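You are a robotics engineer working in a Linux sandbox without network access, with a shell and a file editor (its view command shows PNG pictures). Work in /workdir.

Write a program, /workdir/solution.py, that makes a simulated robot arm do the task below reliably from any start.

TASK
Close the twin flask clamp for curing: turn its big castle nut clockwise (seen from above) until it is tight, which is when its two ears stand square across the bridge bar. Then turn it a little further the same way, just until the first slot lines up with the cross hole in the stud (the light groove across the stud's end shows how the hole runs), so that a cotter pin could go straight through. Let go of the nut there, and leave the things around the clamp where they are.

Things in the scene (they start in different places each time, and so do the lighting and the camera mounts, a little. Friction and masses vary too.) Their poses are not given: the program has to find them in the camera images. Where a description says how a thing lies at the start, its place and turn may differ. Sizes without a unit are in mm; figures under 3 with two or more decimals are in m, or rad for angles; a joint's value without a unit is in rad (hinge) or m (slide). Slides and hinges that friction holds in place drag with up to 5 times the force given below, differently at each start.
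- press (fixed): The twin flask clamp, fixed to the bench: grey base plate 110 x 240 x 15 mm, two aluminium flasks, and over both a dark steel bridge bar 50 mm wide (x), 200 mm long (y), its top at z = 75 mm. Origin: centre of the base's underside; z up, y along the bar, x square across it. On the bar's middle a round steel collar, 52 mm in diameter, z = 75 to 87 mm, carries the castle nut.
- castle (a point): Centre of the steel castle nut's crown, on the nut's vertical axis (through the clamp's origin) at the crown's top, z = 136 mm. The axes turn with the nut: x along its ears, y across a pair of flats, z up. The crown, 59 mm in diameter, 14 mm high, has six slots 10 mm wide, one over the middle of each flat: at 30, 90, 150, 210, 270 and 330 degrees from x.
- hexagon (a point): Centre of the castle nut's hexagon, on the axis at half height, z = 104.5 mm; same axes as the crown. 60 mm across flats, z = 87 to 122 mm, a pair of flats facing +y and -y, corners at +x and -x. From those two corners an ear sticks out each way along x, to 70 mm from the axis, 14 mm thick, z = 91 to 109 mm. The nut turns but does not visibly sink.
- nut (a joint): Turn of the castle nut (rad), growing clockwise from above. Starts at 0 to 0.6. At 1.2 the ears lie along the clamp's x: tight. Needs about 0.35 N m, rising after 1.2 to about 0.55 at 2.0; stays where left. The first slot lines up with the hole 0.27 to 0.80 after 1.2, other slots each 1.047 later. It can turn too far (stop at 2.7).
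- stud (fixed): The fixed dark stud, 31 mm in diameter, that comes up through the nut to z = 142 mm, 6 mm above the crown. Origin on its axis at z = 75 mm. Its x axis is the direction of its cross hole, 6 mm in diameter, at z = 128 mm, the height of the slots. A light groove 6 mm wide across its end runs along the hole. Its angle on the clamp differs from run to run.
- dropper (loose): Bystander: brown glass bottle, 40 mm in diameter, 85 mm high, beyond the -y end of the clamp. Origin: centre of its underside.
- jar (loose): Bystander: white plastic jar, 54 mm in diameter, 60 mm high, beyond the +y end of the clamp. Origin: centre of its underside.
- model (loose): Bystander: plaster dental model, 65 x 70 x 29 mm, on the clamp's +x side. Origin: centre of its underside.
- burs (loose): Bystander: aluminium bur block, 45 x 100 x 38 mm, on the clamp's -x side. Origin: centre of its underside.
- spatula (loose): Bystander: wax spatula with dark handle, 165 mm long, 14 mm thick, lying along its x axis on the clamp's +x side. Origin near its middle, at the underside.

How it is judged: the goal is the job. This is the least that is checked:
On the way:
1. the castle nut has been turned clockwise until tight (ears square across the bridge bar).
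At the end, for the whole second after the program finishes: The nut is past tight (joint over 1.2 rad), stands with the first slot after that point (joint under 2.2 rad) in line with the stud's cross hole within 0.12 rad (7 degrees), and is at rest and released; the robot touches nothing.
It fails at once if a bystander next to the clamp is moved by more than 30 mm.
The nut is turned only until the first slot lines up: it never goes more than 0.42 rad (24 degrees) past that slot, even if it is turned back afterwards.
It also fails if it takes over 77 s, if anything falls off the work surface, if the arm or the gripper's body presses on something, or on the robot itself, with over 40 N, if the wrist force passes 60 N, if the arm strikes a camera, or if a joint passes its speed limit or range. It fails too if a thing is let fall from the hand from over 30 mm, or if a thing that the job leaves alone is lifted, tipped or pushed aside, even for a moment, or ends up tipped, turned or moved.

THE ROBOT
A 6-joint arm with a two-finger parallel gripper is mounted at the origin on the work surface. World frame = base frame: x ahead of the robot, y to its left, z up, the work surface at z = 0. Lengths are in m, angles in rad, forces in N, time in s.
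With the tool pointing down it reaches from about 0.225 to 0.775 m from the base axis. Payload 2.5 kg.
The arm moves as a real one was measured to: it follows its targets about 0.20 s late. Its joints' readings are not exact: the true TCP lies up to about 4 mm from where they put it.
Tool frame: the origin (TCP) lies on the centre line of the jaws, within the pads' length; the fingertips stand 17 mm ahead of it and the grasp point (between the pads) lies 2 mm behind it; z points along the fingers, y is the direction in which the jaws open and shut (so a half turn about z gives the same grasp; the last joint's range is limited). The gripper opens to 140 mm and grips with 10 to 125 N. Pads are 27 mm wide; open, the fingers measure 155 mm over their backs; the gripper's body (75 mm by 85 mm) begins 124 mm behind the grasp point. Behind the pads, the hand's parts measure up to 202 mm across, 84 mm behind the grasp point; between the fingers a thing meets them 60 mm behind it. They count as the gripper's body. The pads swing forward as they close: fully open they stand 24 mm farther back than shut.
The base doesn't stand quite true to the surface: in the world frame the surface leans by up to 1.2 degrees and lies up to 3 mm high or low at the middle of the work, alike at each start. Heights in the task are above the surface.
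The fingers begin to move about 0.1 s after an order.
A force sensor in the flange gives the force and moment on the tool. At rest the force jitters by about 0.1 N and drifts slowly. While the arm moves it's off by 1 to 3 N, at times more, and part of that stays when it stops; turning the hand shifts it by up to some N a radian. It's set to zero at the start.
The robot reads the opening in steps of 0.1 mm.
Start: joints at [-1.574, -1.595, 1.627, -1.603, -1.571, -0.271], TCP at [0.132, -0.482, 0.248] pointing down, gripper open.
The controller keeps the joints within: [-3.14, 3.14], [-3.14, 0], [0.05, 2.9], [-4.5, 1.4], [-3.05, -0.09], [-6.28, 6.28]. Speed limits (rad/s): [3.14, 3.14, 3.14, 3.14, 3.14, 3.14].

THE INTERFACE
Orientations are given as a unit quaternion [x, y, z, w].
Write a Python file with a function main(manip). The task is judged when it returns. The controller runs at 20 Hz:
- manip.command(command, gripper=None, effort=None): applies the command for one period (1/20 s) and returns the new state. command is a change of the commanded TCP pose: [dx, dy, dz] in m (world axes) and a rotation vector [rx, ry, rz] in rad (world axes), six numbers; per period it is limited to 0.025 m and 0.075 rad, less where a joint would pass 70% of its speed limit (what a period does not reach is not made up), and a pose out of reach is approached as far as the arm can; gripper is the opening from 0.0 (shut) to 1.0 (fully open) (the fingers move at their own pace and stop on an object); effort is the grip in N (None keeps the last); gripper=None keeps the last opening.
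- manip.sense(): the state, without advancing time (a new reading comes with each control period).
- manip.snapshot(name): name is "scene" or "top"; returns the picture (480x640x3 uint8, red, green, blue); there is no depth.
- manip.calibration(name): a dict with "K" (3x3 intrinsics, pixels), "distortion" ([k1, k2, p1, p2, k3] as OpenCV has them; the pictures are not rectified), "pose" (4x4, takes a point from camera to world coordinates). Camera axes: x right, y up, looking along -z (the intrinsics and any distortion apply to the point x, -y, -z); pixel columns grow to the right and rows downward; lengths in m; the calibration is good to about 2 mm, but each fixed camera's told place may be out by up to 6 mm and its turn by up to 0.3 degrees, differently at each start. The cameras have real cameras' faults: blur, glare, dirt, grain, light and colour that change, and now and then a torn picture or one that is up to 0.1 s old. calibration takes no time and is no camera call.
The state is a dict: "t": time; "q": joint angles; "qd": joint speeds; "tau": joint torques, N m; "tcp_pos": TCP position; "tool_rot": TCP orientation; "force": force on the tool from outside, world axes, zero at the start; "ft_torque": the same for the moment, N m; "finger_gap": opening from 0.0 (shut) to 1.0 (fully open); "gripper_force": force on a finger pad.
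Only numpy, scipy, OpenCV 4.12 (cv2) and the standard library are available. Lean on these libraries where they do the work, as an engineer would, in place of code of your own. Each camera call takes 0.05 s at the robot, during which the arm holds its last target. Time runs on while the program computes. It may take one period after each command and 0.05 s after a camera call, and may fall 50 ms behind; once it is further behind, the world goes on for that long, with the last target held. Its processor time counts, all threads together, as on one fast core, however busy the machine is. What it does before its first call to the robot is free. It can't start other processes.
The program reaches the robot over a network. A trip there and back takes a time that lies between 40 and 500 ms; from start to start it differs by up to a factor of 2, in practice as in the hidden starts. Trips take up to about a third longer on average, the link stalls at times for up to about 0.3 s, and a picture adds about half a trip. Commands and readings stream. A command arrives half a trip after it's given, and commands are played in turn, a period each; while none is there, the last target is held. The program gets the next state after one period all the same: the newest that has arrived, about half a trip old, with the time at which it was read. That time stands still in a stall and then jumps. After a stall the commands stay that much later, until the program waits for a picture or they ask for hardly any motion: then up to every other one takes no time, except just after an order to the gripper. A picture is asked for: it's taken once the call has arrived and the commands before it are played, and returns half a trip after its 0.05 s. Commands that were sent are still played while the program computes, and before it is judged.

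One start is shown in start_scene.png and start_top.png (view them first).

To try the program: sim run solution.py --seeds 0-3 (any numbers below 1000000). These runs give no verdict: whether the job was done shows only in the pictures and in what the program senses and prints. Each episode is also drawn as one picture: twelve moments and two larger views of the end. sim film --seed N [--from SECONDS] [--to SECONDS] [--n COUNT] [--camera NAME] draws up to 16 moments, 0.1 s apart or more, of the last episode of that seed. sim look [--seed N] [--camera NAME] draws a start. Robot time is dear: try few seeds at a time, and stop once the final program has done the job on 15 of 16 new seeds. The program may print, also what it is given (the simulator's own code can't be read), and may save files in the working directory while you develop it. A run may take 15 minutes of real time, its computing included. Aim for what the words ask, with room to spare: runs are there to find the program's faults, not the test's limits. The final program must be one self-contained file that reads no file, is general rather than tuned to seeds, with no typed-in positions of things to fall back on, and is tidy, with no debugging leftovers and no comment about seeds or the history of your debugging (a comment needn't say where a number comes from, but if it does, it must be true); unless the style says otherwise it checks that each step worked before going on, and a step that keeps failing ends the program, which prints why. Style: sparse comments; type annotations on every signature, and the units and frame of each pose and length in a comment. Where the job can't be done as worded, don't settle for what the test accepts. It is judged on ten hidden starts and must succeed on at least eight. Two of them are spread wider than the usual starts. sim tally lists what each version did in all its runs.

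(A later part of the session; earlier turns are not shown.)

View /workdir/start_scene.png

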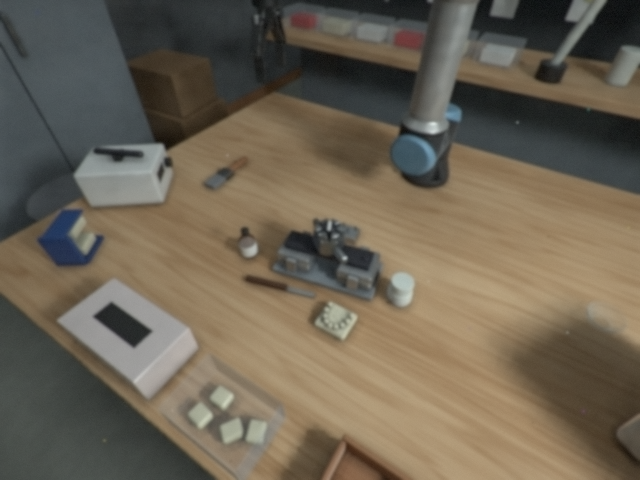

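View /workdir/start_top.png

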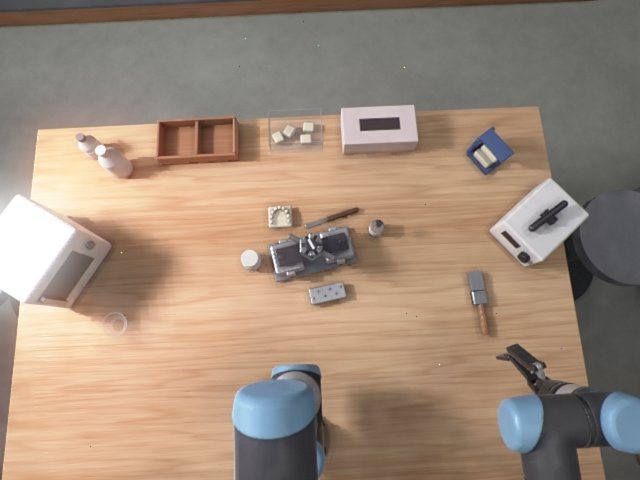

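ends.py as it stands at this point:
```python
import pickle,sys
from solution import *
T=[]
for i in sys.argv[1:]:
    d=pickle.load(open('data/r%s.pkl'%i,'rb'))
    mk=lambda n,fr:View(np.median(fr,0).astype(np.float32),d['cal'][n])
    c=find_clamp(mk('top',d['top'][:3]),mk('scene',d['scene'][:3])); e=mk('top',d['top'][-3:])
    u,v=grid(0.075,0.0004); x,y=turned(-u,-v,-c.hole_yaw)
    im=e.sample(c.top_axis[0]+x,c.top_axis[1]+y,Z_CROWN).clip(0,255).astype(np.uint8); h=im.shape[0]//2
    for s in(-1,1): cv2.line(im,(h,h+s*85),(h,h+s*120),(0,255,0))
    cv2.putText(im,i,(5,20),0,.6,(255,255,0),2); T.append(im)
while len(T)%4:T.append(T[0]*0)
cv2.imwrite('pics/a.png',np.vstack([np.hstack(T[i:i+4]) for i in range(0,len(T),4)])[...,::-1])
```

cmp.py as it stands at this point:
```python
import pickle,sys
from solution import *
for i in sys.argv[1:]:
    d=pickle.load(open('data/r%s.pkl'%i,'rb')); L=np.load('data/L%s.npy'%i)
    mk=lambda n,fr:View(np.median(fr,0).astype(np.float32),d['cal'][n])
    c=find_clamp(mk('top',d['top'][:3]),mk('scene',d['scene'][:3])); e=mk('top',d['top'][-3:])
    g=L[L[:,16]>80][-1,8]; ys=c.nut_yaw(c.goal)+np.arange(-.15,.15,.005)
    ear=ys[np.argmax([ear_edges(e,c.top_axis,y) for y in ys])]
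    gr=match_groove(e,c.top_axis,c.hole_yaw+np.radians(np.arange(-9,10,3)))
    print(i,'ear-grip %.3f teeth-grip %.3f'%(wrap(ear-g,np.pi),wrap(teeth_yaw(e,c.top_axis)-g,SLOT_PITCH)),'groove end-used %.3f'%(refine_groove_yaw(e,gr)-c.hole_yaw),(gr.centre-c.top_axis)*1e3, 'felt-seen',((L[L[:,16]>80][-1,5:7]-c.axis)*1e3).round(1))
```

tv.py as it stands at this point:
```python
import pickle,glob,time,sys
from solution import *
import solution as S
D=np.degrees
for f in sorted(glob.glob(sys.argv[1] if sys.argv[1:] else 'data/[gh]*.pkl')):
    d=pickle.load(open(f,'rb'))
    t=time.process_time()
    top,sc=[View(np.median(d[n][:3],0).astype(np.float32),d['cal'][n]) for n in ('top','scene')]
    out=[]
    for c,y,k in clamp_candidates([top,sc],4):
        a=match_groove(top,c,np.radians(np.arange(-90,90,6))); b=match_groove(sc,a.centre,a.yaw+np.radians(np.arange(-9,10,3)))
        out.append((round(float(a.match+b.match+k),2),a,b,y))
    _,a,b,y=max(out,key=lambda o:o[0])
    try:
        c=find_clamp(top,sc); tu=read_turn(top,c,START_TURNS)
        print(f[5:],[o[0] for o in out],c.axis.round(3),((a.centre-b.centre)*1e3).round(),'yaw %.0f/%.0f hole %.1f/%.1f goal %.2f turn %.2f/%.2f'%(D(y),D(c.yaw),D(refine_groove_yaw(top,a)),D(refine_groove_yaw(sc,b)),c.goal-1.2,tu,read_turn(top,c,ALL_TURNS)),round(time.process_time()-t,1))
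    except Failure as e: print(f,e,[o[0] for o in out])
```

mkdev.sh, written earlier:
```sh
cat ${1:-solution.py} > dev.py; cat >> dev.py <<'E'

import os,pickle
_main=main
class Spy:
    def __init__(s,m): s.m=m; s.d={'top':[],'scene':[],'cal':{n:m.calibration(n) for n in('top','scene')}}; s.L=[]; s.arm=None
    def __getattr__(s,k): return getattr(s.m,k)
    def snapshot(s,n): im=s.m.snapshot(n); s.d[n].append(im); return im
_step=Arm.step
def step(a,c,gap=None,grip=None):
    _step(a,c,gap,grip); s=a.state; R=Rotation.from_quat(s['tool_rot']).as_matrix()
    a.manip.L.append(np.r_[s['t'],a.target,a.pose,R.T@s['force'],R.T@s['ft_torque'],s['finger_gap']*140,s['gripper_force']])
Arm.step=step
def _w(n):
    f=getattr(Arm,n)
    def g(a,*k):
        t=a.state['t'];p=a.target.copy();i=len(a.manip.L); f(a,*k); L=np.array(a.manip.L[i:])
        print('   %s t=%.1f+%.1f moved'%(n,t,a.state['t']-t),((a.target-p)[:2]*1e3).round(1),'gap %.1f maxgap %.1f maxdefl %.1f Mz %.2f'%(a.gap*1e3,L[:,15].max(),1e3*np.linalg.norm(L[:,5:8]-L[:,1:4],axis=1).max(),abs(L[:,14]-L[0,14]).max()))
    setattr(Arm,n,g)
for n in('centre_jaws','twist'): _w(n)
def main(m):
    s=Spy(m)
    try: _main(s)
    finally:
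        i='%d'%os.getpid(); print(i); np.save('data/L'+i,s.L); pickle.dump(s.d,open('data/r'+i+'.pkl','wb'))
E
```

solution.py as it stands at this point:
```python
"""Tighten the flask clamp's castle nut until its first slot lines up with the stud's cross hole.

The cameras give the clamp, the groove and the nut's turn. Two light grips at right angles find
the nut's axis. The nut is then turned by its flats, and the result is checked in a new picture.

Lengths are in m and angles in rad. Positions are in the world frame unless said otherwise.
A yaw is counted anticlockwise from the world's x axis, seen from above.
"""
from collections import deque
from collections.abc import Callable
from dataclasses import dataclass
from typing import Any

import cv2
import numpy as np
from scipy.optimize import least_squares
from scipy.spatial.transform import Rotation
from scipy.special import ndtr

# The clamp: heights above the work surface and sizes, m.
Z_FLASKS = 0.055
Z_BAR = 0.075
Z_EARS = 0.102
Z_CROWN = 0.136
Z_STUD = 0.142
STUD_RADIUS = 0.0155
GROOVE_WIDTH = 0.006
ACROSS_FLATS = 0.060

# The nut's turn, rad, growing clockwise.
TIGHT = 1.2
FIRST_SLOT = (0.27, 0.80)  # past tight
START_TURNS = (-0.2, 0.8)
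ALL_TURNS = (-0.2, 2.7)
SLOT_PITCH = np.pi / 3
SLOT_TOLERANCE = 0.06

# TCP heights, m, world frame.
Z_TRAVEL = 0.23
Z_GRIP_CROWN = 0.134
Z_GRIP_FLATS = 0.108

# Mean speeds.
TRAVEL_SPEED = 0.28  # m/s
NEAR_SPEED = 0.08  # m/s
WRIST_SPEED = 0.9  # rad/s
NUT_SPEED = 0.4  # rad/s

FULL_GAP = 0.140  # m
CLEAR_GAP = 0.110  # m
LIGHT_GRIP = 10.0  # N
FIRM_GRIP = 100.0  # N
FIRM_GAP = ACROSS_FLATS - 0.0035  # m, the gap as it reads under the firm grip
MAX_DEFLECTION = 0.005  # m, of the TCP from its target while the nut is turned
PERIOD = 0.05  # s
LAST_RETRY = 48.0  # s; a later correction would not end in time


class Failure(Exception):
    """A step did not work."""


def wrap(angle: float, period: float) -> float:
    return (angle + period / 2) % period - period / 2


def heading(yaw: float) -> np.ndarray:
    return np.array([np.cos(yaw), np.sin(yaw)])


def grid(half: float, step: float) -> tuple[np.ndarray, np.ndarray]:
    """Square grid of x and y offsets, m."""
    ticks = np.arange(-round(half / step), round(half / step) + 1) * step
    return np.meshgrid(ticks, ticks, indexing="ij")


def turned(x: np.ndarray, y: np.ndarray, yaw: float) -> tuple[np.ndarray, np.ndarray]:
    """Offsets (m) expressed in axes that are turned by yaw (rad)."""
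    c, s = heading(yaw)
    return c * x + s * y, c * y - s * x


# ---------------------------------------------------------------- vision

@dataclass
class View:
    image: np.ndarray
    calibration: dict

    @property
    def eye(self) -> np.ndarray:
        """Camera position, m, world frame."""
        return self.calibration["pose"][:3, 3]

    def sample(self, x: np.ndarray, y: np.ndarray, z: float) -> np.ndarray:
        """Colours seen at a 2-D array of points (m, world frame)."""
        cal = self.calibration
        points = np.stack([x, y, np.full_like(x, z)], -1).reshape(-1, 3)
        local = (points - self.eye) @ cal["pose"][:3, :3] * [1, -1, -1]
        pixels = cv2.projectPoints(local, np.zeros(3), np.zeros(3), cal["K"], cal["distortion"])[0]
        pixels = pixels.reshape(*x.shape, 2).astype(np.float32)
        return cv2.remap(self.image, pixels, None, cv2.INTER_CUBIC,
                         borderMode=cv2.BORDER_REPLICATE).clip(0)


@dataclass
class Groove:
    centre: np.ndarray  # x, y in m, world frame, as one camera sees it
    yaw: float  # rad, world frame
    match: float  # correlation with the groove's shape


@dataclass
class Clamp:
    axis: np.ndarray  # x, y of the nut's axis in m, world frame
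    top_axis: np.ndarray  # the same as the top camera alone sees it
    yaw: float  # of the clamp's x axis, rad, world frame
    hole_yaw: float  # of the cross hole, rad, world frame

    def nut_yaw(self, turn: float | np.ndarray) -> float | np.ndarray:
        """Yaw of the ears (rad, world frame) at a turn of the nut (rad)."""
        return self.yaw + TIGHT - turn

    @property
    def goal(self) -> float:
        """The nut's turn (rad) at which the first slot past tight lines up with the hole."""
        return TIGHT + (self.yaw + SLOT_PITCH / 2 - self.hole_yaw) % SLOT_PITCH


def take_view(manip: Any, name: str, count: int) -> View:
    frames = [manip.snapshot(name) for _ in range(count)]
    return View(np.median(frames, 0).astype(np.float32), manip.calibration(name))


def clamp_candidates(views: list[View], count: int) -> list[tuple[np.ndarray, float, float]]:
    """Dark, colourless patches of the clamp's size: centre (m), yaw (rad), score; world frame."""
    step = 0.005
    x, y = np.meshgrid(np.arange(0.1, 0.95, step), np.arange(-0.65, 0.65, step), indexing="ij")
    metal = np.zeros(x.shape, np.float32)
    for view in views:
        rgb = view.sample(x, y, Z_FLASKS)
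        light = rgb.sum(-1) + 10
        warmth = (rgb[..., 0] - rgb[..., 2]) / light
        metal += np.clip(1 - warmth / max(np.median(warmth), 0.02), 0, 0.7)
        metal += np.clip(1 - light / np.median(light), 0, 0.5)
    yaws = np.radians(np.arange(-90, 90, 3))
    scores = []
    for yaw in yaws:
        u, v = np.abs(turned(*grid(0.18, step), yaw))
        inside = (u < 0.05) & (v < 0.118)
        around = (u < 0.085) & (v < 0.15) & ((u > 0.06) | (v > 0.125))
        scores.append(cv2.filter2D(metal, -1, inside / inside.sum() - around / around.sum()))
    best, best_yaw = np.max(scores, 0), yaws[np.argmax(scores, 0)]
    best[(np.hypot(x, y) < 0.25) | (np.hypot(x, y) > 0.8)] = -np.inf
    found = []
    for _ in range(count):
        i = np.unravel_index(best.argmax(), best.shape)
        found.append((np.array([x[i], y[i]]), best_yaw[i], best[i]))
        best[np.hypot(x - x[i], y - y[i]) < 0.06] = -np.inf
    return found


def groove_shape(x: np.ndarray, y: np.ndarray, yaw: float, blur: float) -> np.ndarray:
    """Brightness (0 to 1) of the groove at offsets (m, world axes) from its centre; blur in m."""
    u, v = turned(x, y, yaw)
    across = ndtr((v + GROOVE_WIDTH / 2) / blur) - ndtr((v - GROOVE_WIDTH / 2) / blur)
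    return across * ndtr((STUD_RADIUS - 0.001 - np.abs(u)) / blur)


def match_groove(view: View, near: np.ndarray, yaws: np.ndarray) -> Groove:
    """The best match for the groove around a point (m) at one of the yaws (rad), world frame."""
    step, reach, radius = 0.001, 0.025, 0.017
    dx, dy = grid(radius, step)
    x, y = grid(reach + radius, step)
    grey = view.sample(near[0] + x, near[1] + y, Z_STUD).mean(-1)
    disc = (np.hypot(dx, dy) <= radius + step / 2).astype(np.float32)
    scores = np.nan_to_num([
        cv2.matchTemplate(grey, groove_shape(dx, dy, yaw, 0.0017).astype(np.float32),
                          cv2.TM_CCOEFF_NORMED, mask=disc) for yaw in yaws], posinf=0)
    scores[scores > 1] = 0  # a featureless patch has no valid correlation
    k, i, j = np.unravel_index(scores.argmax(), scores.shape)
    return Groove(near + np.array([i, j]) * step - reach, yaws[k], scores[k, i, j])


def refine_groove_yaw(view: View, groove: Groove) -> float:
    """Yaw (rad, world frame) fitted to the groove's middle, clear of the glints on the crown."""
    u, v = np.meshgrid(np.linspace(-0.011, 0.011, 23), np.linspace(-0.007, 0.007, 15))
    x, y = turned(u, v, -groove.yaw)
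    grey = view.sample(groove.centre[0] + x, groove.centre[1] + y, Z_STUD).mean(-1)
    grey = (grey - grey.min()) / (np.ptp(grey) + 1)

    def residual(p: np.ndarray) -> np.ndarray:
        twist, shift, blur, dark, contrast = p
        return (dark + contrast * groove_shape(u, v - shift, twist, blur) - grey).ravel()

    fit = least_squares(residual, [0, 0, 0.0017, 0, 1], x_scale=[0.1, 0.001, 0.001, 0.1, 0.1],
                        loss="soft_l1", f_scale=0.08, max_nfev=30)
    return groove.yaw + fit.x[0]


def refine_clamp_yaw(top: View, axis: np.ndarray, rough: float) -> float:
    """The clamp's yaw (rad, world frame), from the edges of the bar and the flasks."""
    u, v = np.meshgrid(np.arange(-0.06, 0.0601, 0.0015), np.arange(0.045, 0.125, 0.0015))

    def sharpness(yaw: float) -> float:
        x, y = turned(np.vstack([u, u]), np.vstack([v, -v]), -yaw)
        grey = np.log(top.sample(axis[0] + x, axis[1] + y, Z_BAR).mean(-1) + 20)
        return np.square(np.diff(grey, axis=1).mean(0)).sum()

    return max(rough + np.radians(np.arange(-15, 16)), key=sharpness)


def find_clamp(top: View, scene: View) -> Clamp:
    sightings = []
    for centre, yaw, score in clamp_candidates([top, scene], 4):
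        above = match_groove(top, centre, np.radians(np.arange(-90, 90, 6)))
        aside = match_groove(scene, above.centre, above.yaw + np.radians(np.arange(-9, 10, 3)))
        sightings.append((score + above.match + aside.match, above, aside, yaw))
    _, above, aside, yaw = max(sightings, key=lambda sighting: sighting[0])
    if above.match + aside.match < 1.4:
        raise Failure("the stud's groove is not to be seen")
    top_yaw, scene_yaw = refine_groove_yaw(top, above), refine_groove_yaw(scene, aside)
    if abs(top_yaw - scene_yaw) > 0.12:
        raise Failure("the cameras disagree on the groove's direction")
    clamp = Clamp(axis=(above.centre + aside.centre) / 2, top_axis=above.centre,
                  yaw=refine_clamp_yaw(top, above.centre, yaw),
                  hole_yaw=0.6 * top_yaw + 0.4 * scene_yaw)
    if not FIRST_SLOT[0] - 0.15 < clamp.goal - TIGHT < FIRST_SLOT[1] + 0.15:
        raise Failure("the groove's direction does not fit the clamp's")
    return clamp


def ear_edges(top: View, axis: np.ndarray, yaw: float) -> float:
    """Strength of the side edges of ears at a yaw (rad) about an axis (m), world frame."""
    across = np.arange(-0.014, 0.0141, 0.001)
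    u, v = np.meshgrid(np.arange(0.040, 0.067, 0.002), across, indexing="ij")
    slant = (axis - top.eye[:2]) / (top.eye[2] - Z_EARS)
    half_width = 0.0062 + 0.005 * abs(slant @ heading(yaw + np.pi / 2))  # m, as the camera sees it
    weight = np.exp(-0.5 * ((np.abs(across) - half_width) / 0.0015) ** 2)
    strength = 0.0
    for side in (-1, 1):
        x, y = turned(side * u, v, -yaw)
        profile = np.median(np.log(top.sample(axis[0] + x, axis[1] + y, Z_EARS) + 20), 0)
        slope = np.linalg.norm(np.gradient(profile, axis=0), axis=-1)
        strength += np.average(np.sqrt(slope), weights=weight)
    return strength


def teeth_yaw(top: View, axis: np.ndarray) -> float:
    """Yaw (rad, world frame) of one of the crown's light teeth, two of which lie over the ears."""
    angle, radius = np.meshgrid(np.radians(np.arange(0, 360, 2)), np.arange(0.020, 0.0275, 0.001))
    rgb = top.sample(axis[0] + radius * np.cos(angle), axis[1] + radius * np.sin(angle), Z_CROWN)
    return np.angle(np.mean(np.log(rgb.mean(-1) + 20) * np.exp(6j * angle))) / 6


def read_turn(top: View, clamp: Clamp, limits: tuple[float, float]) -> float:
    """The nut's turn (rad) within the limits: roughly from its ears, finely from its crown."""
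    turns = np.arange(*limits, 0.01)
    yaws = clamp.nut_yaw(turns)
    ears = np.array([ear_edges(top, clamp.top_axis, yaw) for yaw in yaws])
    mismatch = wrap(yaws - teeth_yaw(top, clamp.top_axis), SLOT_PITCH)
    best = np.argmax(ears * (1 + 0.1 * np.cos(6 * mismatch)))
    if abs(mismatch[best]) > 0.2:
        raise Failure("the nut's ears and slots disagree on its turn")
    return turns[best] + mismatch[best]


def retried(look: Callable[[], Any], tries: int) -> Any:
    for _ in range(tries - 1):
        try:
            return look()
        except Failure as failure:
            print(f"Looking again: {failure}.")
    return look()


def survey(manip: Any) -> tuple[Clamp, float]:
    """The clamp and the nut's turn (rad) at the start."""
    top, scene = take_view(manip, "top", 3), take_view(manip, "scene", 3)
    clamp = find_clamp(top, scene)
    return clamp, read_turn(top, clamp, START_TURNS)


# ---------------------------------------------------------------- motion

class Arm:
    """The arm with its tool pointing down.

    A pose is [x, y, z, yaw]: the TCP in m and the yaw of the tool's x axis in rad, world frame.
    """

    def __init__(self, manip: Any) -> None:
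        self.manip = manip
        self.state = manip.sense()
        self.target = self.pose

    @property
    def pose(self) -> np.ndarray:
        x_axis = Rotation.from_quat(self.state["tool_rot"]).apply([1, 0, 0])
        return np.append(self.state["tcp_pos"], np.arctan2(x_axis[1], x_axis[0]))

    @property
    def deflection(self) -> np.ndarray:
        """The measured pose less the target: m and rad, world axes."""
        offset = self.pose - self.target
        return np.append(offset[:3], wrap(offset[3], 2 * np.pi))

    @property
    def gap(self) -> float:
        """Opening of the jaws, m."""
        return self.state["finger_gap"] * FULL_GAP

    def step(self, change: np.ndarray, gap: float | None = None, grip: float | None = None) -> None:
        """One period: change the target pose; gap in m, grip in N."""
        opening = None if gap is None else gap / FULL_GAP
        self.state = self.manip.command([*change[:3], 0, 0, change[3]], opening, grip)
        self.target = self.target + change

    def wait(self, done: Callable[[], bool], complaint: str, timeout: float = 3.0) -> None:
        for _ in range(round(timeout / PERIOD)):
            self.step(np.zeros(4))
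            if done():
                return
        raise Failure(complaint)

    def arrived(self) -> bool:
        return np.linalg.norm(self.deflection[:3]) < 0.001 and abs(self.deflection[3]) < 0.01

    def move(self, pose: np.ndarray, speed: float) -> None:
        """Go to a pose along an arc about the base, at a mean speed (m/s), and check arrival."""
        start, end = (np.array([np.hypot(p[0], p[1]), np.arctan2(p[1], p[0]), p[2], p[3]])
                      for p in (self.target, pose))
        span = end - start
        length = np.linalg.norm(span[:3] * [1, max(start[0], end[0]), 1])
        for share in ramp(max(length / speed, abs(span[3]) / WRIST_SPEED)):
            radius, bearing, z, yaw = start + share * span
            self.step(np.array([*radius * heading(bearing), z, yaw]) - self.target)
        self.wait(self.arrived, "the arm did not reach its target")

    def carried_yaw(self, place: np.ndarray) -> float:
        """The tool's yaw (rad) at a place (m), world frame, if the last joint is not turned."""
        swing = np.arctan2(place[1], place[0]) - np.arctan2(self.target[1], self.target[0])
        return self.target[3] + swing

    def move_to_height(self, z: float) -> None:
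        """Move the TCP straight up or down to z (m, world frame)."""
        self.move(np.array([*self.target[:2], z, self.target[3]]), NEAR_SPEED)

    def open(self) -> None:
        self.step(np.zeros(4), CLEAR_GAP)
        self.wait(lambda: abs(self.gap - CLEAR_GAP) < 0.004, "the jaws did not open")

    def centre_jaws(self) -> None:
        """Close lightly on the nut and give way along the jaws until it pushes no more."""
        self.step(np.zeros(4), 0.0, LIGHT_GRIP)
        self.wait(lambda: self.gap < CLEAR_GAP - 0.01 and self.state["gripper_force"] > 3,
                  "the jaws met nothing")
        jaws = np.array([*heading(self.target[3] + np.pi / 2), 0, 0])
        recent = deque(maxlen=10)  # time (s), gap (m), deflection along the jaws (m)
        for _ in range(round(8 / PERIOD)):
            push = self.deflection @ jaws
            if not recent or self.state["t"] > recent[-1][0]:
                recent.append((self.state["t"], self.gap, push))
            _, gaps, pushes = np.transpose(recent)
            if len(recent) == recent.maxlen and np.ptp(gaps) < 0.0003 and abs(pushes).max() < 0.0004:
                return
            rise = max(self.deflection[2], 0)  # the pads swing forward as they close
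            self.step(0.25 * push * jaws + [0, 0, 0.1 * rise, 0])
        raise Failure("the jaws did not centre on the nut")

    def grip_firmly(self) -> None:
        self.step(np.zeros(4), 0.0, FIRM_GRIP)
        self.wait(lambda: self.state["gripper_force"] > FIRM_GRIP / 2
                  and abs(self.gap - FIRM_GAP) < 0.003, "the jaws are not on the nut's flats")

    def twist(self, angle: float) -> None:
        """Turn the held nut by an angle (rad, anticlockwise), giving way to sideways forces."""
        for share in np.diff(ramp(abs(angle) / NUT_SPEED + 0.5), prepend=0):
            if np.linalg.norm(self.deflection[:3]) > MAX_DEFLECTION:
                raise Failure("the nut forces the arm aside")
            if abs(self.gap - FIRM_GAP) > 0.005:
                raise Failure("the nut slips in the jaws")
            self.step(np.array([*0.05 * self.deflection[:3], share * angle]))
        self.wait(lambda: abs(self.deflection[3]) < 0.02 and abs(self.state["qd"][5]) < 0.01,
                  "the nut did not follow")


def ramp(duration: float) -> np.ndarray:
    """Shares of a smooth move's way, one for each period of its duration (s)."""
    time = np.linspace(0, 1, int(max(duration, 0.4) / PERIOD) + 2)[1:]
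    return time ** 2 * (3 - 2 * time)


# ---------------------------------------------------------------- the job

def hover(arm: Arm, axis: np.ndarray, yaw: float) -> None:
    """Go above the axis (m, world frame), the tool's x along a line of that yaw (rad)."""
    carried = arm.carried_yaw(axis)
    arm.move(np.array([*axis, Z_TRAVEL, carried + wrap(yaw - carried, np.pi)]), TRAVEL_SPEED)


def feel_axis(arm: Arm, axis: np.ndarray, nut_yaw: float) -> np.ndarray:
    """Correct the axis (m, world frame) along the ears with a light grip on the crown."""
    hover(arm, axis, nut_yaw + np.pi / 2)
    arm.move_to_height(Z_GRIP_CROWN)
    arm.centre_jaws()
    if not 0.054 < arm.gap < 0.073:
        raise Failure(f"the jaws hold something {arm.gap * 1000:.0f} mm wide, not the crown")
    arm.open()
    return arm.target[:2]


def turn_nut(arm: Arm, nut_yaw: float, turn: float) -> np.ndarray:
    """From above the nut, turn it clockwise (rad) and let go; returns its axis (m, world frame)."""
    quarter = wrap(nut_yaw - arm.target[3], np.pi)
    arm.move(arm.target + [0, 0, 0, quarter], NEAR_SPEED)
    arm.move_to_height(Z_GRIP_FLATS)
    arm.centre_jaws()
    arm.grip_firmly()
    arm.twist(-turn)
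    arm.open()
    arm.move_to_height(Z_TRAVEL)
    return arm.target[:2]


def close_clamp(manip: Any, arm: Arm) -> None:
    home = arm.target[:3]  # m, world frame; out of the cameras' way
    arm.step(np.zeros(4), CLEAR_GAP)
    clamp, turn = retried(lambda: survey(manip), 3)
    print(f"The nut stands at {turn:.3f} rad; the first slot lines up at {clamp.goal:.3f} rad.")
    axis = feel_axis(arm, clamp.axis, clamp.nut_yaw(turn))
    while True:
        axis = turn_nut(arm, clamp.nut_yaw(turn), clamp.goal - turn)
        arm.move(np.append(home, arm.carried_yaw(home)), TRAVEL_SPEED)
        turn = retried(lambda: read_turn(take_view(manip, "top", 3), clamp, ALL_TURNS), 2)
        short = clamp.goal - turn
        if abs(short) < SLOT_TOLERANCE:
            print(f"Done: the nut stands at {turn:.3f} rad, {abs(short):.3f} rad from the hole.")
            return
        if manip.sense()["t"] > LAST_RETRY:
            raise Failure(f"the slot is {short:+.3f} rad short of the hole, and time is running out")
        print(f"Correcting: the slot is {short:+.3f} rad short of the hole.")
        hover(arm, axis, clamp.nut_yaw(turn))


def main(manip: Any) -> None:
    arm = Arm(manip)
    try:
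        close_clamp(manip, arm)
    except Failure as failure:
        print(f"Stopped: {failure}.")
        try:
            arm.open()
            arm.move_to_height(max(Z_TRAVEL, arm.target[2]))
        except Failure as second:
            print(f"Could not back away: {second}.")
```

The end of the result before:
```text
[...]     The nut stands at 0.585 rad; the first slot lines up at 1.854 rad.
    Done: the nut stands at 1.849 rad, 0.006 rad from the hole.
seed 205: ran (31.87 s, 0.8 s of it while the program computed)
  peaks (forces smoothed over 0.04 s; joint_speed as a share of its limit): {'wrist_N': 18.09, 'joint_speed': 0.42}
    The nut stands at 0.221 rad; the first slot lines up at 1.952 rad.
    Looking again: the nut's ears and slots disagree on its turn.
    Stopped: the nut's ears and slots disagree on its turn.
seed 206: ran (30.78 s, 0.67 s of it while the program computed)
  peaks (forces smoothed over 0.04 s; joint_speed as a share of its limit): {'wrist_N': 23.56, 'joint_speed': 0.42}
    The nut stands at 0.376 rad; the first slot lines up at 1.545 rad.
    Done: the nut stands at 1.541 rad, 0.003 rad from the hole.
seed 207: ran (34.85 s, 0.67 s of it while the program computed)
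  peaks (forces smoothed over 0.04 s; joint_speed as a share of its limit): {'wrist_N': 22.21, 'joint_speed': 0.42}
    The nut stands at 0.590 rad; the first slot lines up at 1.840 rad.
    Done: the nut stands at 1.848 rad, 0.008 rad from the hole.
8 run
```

```bash
cd /workdir; sh mkdev.sh; sim run dev.py --seeds 205 | tee o.txt; ids=$(grep -E '^ +[0-9]+$' o.txt); python3 ends.py $ids; python3 cmp.py $ids
cat > prof.py <<'E'
import pickle,sys
from solution import *
for i in sys.argv[1:]:
    d=pickle.load(open('data/r%s.pkl'%i,'rb'))
    mk=lambda n,fr:View(np.median(fr,0).astype(np.float32),d['cal'][n])
    c=find_clamp(mk('top',d['top'][:3]),mk('scene',d['scene'][:3])); e=mk('top',d['top'][-3:])
    t=np.arange(-.2,2.7,.05); print(c.goal,[(round(float(x),2),round(float(ear_edges(e,c.top_axis,c.nut_yaw(x))),2)) for x in t])
E
python3 prof.py $ids
```

View /workdir/pics/a.png

```text
seed 205: ran (32.23 s, 1.02 s of it while the program computed)
  peaks (forces smoothed over 0.04 s; joint_speed as a share of its limit): {'wrist_N': 18.35, 'joint_speed': 0.42}
  printed:
    The nut stands at 0.221 rad; the first slot lines up at 1.952 rad.
       centre_jaws t=8.7+1.1 moved [0.3 0.3] gap 59.6 maxgap 110.0 maxdefl 0.8 Mz 0.05
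       centre_jaws t=13.8+1.5 moved [ 1.6 -1.9] gap 59.7 maxgap 110.0 maxdefl 2.0 Mz 0.15
       twist t=15.6+5.6 moved [ 0.3 -0.5] gap 56.3 maxgap 56.3 maxdefl 0.9 Mz 1.18
    Looking again: the nut's ears and slots disagree on its turn.
    Stopped: the nut's ears and slots disagree on its turn.
    873
seed 205 drawn, picture: /workdir/pics/film_39_205.png
1 run
873 ear-grip -0.075 teeth-grip -0.033 groove end-used 0.004 [-1.  1.] felt-seen [ 2.2 -2.2]
1.951710825036534 [(-0.2, 0.26), (-0.15, 0.34), (-0.1, 0.3), (-0.05, 0.24), (-0.0, 0.25), (0.05, 0.42), (0.1, 0.59), (0.15, 0.51), (0.2, 0.35), (0.25, 0.29), (0.3, 0.36), (0.35, 0.51), (0.4, 0.41), (0.45, 0.3), (0.5, 0.25), (0.55, 0.31), (0.6, 0.32), (0.65, 0.27), (0.7, 0.23), (0.75, 0.21), (0.8, 0.21), (0.85, 0.18), (0.9, 0.17), (0.95, 0.17), (1.0, 0.21), (1.05, 0.23), (1.1, 0.26), (1.15, 0.25), (1.2, 0.22), (1.25, 0.24), (1.3, 0.26), (1.35, 0.29), (1.4, 0.28), (1.45, 0.31), (1.5, 0.27), (1.55, 0.24), (1.6, 0.25), (1.65, 0.35), (1.7, 0.41), (1.75, 0.45), (1.8, 0.42), (1.85, 0.39), (1.9, 0.41), (1.95, 0.45), (2.0, 0.47), (2.05, 0.47), (2.1, 0.36), (2.15, 0.33), (2.2, 0.31), (2.25, 0.38), (2.3, 0.46), (2.35, 0.38), (2.4, 0.25), (2.45, 0.23), (2.5, 0.26), (2.55, 0.3), (2.6, 0.27), (2.65, 0.19), (2.7, 0.17)]
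```

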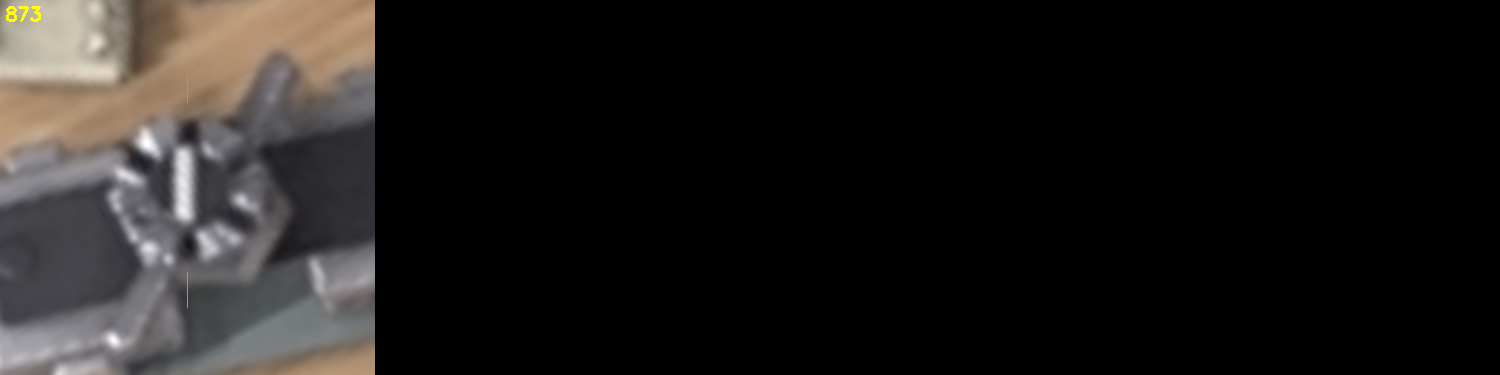

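```bash
cd /workdir; cat > cmp2.py <<'E'
import pickle,sys
from solution import *
def ty(top,axis,pc):
    angle, radius = np.meshgrid(np.radians(np.arange(0, 360, 2)), np.arange(0.020, 0.0275, 0.001))
    g=np.log(top.sample(axis[0] + radius * np.cos(angle), axis[1] + radius * np.sin(angle), Z_CROWN).mean(-1)+20)
    g=np.minimum(g,np.percentile(g,pc)); z=np.mean(g*np.exp(6j*angle)); return np.angle(z)/6,abs(z)/g.std()
for i in sys.argv[1:]:
    d=pickle.load(open('data/r%s.pkl'%i,'rb')); L=np.load('data/L%s.npy'%i)
    mk=lambda n,fr:View(np.median(fr,0).astype(np.float32),d['cal'][n])
    s=mk('top',d['top'][:3]);c=find_clamp(s,mk('scene',d['scene'][:3])); e=mk('top',d['top'][-3:])
    g=L[L[:,16]>80][-1,8]
    print(i,*['%7.3f (%.2f %.2f)'%(wrap(ty(e,c.top_axis,p)[0]-g,SLOT_PITCH),ty(e,c.top_axis,p)[1],ty(s,c.top_axis,p)[1]) for p in(100,75,60,45)])
E
python3 cmp2.py 873 23152 23153 9382 9384 9383 9381 7384 13340
```

```text
873  -0.033 (0.49 0.45)  -0.033 (0.51 0.51)  -0.029 (0.51 0.50)  -0.025 (0.49 0.48)
23152  -0.010 (0.45 0.46)  -0.028 (0.50 0.50)  -0.032 (0.51 0.51)  -0.033 (0.50 0.50)
23153  -0.002 (0.57 0.58)  -0.002 (0.57 0.57)  -0.003 (0.55 0.56)  -0.004 (0.50 0.51)
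9382   0.005 (0.52 0.51)  -0.001 (0.53 0.53)  -0.002 (0.52 0.52)  -0.003 (0.50 0.48)
9384  -0.009 (0.42 0.48)  -0.016 (0.48 0.52)  -0.016 (0.48 0.51)  -0.016 (0.47 0.50)
9383   0.018 (0.55 0.52)   0.012 (0.55 0.53)   0.007 (0.55 0.52)   0.004 (0.53 0.50)
9381   0.012 (0.58 0.57)   0.007 (0.58 0.57)   0.005 (0.58 0.56)   0.003 (0.56 0.54)
7384  -0.000 (0.54 0.56)   0.004 (0.54 0.57)   0.006 (0.52 0.56)   0.008 (0.50 0.53)
13340   0.009 (0.53 0.48)   0.008 (0.54 0.53)   0.006 (0.53 0.52)   0.003 (0.50 0.50)
```

```bash
cd /workdir; python3 - <<'E'
s=open('solution.py').read()
def r(a,b):
    global s
    assert s.count(a)==1,a
    s=s.replace(a,b)
a=s.index('def ear_edges'); b=s.index('def retried')
s=s[:a]+'''def read_turn(top: View, clamp: Clamp, expected: float) -> float:
    """The nut's turn (rad) near the expected one, from the crown's six light teeth.

    Two of the teeth lie over the ears.
    """
    angle, radius = np.meshgrid(np.radians(np.arange(0, 360, 2)), np.arange(0.020, 0.0275, 0.001))
    x, y = clamp.top_axis[:, None, None] + radius * heading(angle)
    ring = np.log(top.sample(x, y, Z_CROWN).mean(-1) + 20)
    teeth = np.mean(ring * np.exp(6j * angle))
    if abs(teeth) <= 0.25 * ring.std():
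        raise Failure("the crown's slots are not to be seen")
    offset = wrap(clamp.nut_yaw(expected) - np.angle(teeth) / 6, SLOT_PITCH)
    if abs(offset) > 0.48:
        raise Failure("the nut's turn is too far from the expected one to be read")
    return expected + offset


'''+s[b:]
r("Z_EARS = 0.102\n","")
r("START_TURNS = (-0.2, 0.8)\nALL_TURNS = (-0.2, 2.7)\n","START_TURN = 0.3  # give or take 0.3\n")
r("START_TURNS","START_TURN"); r("ALL_TURNS","clamp.goal")
r("turn: float | np.ndarray) -> float | np.ndarray","turn: float) -> float")
r("def heading(yaw: float)","def heading(yaw: float | np.ndarray)")
r("0.001, 0.025, 0.017","0.001, 0.030, 0.017")
open('solution.py','w').write(s)
E
sed -i 's/START_TURNS/START_TURN/; s/ALL_TURNS/START_TURN/' tv.py; python3 tv.py 'data/*.pkl' | cut -c1-150; sim run solution.py --seeds 300-307 | grep -v -e drawn -e printed
```

```text
g0_868.pkl [3.17, 1.74, 1.87, 1.67] [ 0.57  -0.069] [-1. -5.] yaw 0/4 hole -6.5/-6.0 goal 0.70 turn 0.44/0.44 1.5
g1_864.pkl [3.06, 2.1, 1.81, 1.8] [ 0.519 -0.077] [12.  4.] yaw -30/-25 hole -18.9/-17.9 goal 0.41 turn 0.32/0.32 1.2
g2_866.pkl [3.23, 2.14, 2.6, 1.97] [ 0.608 -0.051] [ 6. -4.] yaw -24/-21 hole -35.1/-34.3 goal 0.76 turn 0.17/0.17 1.5
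g3_865.pkl [3.15, 2.0, 2.07, 1.75] [0.574 0.268] [-3. 10.] yaw 21/23 hole 19.7/20.0 goal 0.58 turn 0.32/0.32 1.2
h_4220.pkl [3.15, 1.98, 2.08, 1.82] [0.512 0.078] [1. 1.] yaw -12/-11 hole -25.5/-24.3 goal 0.77 turn 0.04/0.04 1.2
h_4221.pkl [3.15, 2.36, 1.87, 1.93] [0.518 0.049] [2. 0.] yaw -27/-22 hole -32.3/-30.7 goal 0.69 turn 0.51/0.51 1.2
h_4223.pkl [3.19, 2.0, 2.52, 1.87] [0.468 0.102] [ 1. -3.] yaw -15/-14 hole -4.8/-5.0 goal 0.36 turn 0.46/0.46 1.2
h_4224.pkl [3.01, 2.1, 1.97, 1.9] [0.498 0.027] [-5. -1.] yaw -6/-6 hole -11.9/-11.8 goal 0.63 turn 0.40/0.40 1.3
h_5382.pkl [2.91, 2.1, 1.7, 1.95] [0.415 0.303] [-6. -1.] yaw 15/15 hole 11.1/10.0 goal 0.60 turn 0.06/0.06 1.3
h_5412.pkl [3.01, 2.18, 2.14, 2.16] [ 0.521 -0.113] [ 7. -2.] yaw 15/14 hole 25.9/27.3 goal 0.31 turn 0.02/0.02 1.3
h_5439.pkl [3.07, 2.1, 2.23, 1.78] [ 0.509 -0.126] [-2. -6.] yaw -24/-18 hole -8.5/-8.4 goal 0.36 turn 0.25/0.25 1.2
h_5469.pkl [2.95, 2.42, 1.73, 1.9] [ 0.423 -0.114] [-6.  0.] yaw -30/-24 hole -35.4/-35.3 goal 0.72 turn 0.57/0.57 1.4
r13340.pkl [3.17, 1.97, 1.67, 1.67] [ 0.57  -0.069] [-1. -5.] yaw 0/4 hole -6.5/-6.0 goal 0.70 turn 0.44/0.44 1.3
r23152.pkl [3.06, 1.82, 2.19, 1.82] [0.519 0.008] [-2. 13.] yaw 15/19 hole 23.4/23.3 goal 0.45 turn 0.41/0.41 1.4
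r23153.pkl [3.34, 2.35, 2.18, 1.96] [0.497 0.212] [19. 11.] yaw 0/0 hole 0.7/1.2 goal 0.51 turn 0.36/0.36 1.2
r7382.pkl [3.05, 2.11, 1.82, 1.78] [ 0.519 -0.077] [12.  4.] yaw -30/-25 hole -19.0/-17.9 goal 0.41 turn 0.32/0.32 1.4
r7384.pkl [3.16, 2.09, 1.99, 1.77] [0.574 0.268] [-3. 10.] yaw 21/23 hole 19.7/20.0 goal 0.58 turn 0.32/0.32 1.5
r873.pkl [3.2, 1.95, 2.17, 1.76] [0.58  0.005] [6. 7.] yaw -18/-16 hole -29.0/-29.2 goal 0.75 turn 0.22/0.22 1.5
r9381.pkl [2.86, 2.37, 1.78, 1.92] [ 0.423 -0.114] [-6.  0.] yaw -33/-24 hole -35.5/-34.1 goal 0.71 turn 0.57/0.57 1.4
r9382.pkl [3.05, 2.11, 1.82, 1.78] [ 0.519 -0.077] [12.  4.] yaw -30/-25 hole -19.0/-17.9 goal 0.41 turn 0.32/0.32 1.2
r9383.pkl [3.02, 2.17, 2.16, 2.16] [ 0.521 -0.113] [ 7. -2.] yaw 15/14 hole 26.0/27.3 goal 0.30 turn 0.02/0.02 1.3
r9384.pkl [3.23, 2.12, 2.6, 2.03] [ 0.608 -0.051] [ 6. -4.] yaw -24/-21 hole -35.3/-34.5 goal 0.77 turn 0.17/0.17 1.3
seed 300: ran (32.79 s, 0.52 s of it while the program computed)
  peaks (forces smoothed over 0.04 s; joint_speed as a share of its limit): {'wrist_N': 22.43, 'joint_speed': 0.42}
    The nut stands at 0.302 rad; the first slot lines up at 1.619 rad.
    Done: the nut stands at 1.625 rad, 0.006 rad from the hole.
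seed 301: ran (34.63 s, 0.48 s of it while the program computed)
  peaks (forces smoothed over 0.04 s; joint_speed as a share of its limit): {'wrist_N': 22.85, 'joint_speed': 0.39}
    The nut stands at 0.031 rad; the first slot lines up at 1.972 rad.
    Done: the nut stands at 1.947 rad, 0.025 rad from the hole.
seed 302: ran (32.5 s, 0.57 s of it while the program computed)
  peaks (forces smoothed over 0.04 s; joint_speed as a share of its limit): {'wrist_N': 17.54, 'joint_speed': 0.42}
    The nut stands at 0.503 rad; the first slot lines up at 1.627 rad.
    Done: the nut stands at 1.641 rad, 0.014 rad from the hole.
seed 303: ran (30.86 s, 0.4 s of it while the program computed)
  peaks (forces smoothed over 0.04 s; joint_speed as a share of its limit): {'wrist_N': 17.96, 'joint_speed': 0.42}
    The nut stands at 0.107 rad; the first slot lines up at 1.560 rad.
    Done: the nut stands at 1.578 rad, 0.019 rad from the hole.
seed 304: ran (29.97 s, 0.53 s of it while the program computed)
  peaks (forces smoothed over 0.04 s; joint_speed as a share of its limit): {'wrist_N': 18.06, 'joint_speed': 0.41}
    The nut stands at 0.200 rad; the first slot lines up at 1.979 rad.
    Done: the nut stands at 1.960 rad, 0.020 rad from the hole.
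seed 305: ran (32.78 s, 0.53 s of it while the program computed)
  peaks (forces smoothed over 0.04 s; joint_speed as a share of its limit): {'wrist_N': 23.15, 'joint_speed': 0.42}
    The nut stands at 0.058 rad; the first slot lines up at 1.720 rad.
    Done: the nut stands at 1.713 rad, 0.007 rad from the hole.
seed 306: ran (30.53 s, 0.51 s of it while the program computed)
  peaks (forces smoothed over 0.04 s; joint_speed as a share of its limit): {'wrist_N': 29.36, 'joint_speed': 0.42}
    The nut stands at -0.005 rad; the first slot lines up at 1.983 rad.
    Done: the nut stands at 1.981 rad, 0.002 rad from the hole.
seed 307: ran (32.4 s, 0.38 s of it while the program computed)
  peaks (forces smoothed over 0.04 s; joint_speed as a share of its limit): {'wrist_N': 22.43, 'joint_speed': 0.42}
    The nut stands at 0.137 rad; the first slot lines up at 1.538 rad.
    Done: the nut stands at 1.530 rad, 0.008 rad from the hole.
8 run
```

```bash
cd /workdir; sim run solution.py --seeds 308-315 | grep -v -e printed; sim tally; sed -n 1,65p solution.py
```

```text
seed 308: ran (28.97 s, 0.57 s of it while the program computed)
  peaks (forces smoothed over 0.04 s; joint_speed as a share of its limit): {'wrist_N': 24.41, 'joint_speed': 0.42}
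    The nut stands at 0.474 rad; the first slot lines up at 1.579 rad.
    Done: the nut stands at 1.561 rad, 0.018 rad from the hole.
seed 309: ran (34.29 s, 0.53 s of it while the program computed)
  peaks (forces smoothed over 0.04 s; joint_speed as a share of its limit): {'wrist_N': 26.85, 'joint_speed': 0.41}
    The nut stands at 0.590 rad; the first slot lines up at 1.823 rad.
    Done: the nut stands at 1.823 rad, 0.000 rad from the hole.
seed 310: ran (34.54 s, 0.59 s of it while the program computed)
  peaks (forces smoothed over 0.04 s; joint_speed as a share of its limit): {'wrist_N': 16.09, 'joint_speed': 0.42}
    The nut stands at 0.258 rad; the first slot lines up at 1.642 rad.
    Done: the nut stands at 1.652 rad, 0.010 rad from the hole.
seed 311: ran (36.12 s, 0.67 s of it while the program computed)
  peaks (forces smoothed over 0.04 s; joint_speed as a share of its limit): {'wrist_N': 26.96, 'joint_speed': 0.41}
    The nut stands at 0.100 rad; the first slot lines up at 1.946 rad.
    Done: the nut stands at 1.939 rad, 0.008 rad from the hole.
seed 312: ran (36.12 s, 0.69 s of it while the program computed)
  peaks (forces smoothed over 0.04 s; joint_speed as a share of its limit): {'wrist_N': 22.55, 'joint_speed': 0.42}
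    The nut stands at 0.551 rad; the first slot lines up at 1.664 rad.
    Done: the nut stands at 1.650 rad, 0.014 rad from the hole.
seed 313: ran (31.49 s, 0.42 s of it while the program computed)
  peaks (forces smoothed over 0.04 s; joint_speed as a share of its limit): {'wrist_N': 22.28, 'joint_speed': 0.41}
    The nut stands at 0.009 rad; the first slot lines up at 1.637 rad.
    Done: the nut stands at 1.647 rad, 0.010 rad from the hole.
seed 314: ran (28.85 s, 0.35 s of it while the program computed)
  peaks (forces smoothed over 0.04 s; joint_speed as a share of its limit): {'wrist_N': 19.24, 'joint_speed': 0.42}
    The nut stands at 0.534 rad; the first slot lines up at 1.832 rad.
    Done: the nut stands at 1.817 rad, 0.015 rad from the hole.
seed 315: ran (32.69 s, 0.53 s of it while the program computed)
  peaks (forces smoothed over 0.04 s; joint_speed as a share of its limit): {'wrist_N': 17.55, 'joint_speed': 0.42}
    The nut stands at 0.222 rad; the first slot lines up at 1.597 rad.
    Done: the nut stands at 1.604 rad, 0.007 rad from the hole.
seed 308 drawn, picture: /workdir/pics/film_55_308.png
seed 309 drawn, picture: /workdir/pics/film_55_309.png
seed 310 drawn, picture: /workdir/pics/film_55_310.png
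seed 311 drawn, picture: /workdir/pics/film_55_311.png
seed 312 drawn, picture: /workdir/pics/film_55_312.png
seed 313 drawn, picture: /workdir/pics/film_55_313.png
seed 314 drawn, picture: /workdir/pics/film_55_314.png
seed 315 drawn, picture: /workdir/pics/film_55_315.png
8 run
version 1, grab.py: 4 runs, on seeds 0-3; peak wrist force 0 N, highest fall 0 mm, largest shift of a thing to be left alone 0 mm
version 2, grab.py: 8 runs, on seeds 4-11; peak wrist force 0 N, highest fall 0 mm, largest shift of a thing to be left alone 0 mm
version 3, exp.py: 1 runs, on seeds 0; peak wrist force 26 N, highest fall 0 mm, largest shift of a thing to be left alone 0 mm
version 4, dev.py: 2 runs, on seeds 0-1; peak wrist force 26 N, highest fall 0 mm, largest shift of a thing to be left alone 0 mm
version 5, dev.py: 4 runs, on seeds 0,2,9,11; peak wrist force 27 N, highest fall 0 mm, largest shift of a thing to be left alone 0 mm
version 6, dev.py: 1 runs, on seeds 3; peak wrist force 21 N, highest fall 0 mm, largest shift of a thing to be left alone 0 mm
version 7, solution.py: 8 runs, on seeds 100-107; peak wrist force 26 N, highest fall 0 mm, largest shift of a thing to be left alone 0 mm
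version 8, dev.py: 2 runs, on seeds 103,105; peak wrist force 23 N, highest fall 0 mm, largest shift of a thing to be left alone 0 mm
version 9, solution.py: 8 runs, on seeds 200-207; peak wrist force 32 N, highest fall 0 mm, largest shift of a thing to be left alone 0 mm
version 10, dev.py: 1 runs, on seeds 205; peak wrist force 18 N, highest fall 0 mm, largest shift of a thing to be left alone 0 mm
version 11, solution.py as it stands: 16 runs, on seeds 300-315; peak wrist force 29 N, highest fall 0 mm, largest shift of a thing to be left alone 0 mm
"""Tighten the flask clamp's castle nut until its first slot lines up with the stud's cross hole.

The cameras give the clamp, the groove and the nut's turn. Two light grips at right angles find
the nut's axis. The nut is then turned by its flats, and the result is checked in a new picture.

Lengths are in m and angles in rad. Positions are in the world frame unless said otherwise.
A yaw is counted anticlockwise from the world's x axis, seen from above.
"""
from collections import deque
from collections.abc import Callable
from dataclasses import dataclass
from typing import Any

import cv2
import numpy as np
from scipy.optimize import least_squares
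from scipy.spatial.transform import Rotation
from scipy.special import ndtr

# The clamp: heights above the work surface and sizes, m.
Z_FLASKS = 0.055
Z_BAR = 0.075
Z_CROWN = 0.136
Z_STUD = 0.142
STUD_RADIUS = 0.0155
GROOVE_WIDTH = 0.006
ACROSS_FLATS = 0.060

# The nut's turn, rad, growing clockwise.
TIGHT = 1.2
FIRST_SLOT = (0.27, 0.80)  # past tight
START_TURN = 0.3  # give or take 0.3
SLOT_PITCH = np.pi / 3
SLOT_TOLERANCE = 0.06

# TCP heights, m, world frame.
Z_TRAVEL = 0.23
Z_GRIP_CROWN = 0.134
Z_GRIP_FLATS = 0.108

# Mean speeds.
TRAVEL_SPEED = 0.28  # m/s
NEAR_SPEED = 0.08  # m/s
WRIST_SPEED = 0.9  # rad/s
NUT_SPEED = 0.4  # rad/s

FULL_GAP = 0.140  # m
CLEAR_GAP = 0.110  # m
LIGHT_GRIP = 10.0  # N
FIRM_GRIP = 100.0  # N
FIRM_GAP = ACROSS_FLATS - 0.0035  # m, the gap as it reads under the firm grip
MAX_DEFLECTION = 0.005  # m, of the TCP from its target while the nut is turned
PERIOD = 0.05  # s
LAST_RETRY = 48.0  # s; a later correction would not end in time


class Failure(Exception):
    """A step did not work."""


def wrap(angle: float, period: float) -> float:
    return (angle + period / 2) % period - period / 2


def heading(yaw: float | np.ndarray) -> np.ndarray:
```

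View /workdir/pics/film_55_311.png

```bash
cd /workdir; mkdir -p dev && mv grab.py view.py view2.py vis.py tv.py exp.py pl.py mkdev.sh dev.py inj.py ends.py cmp.py cmp2.py prof.py o.txt data dev/; ls
```

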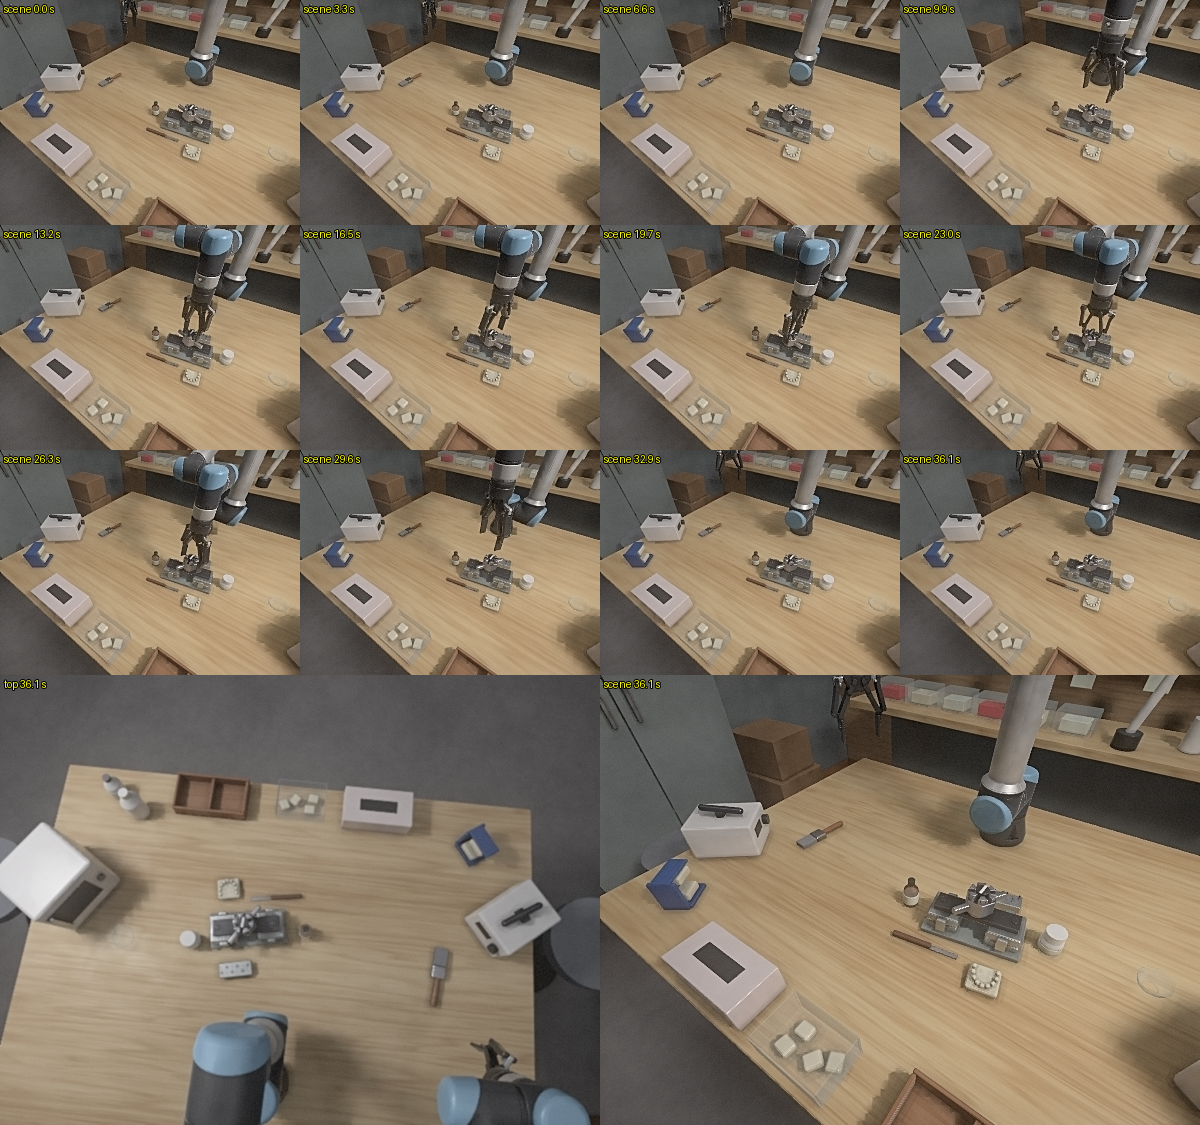

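```text
dev
pics
solution.py
start_scene.png
start_top.png
```

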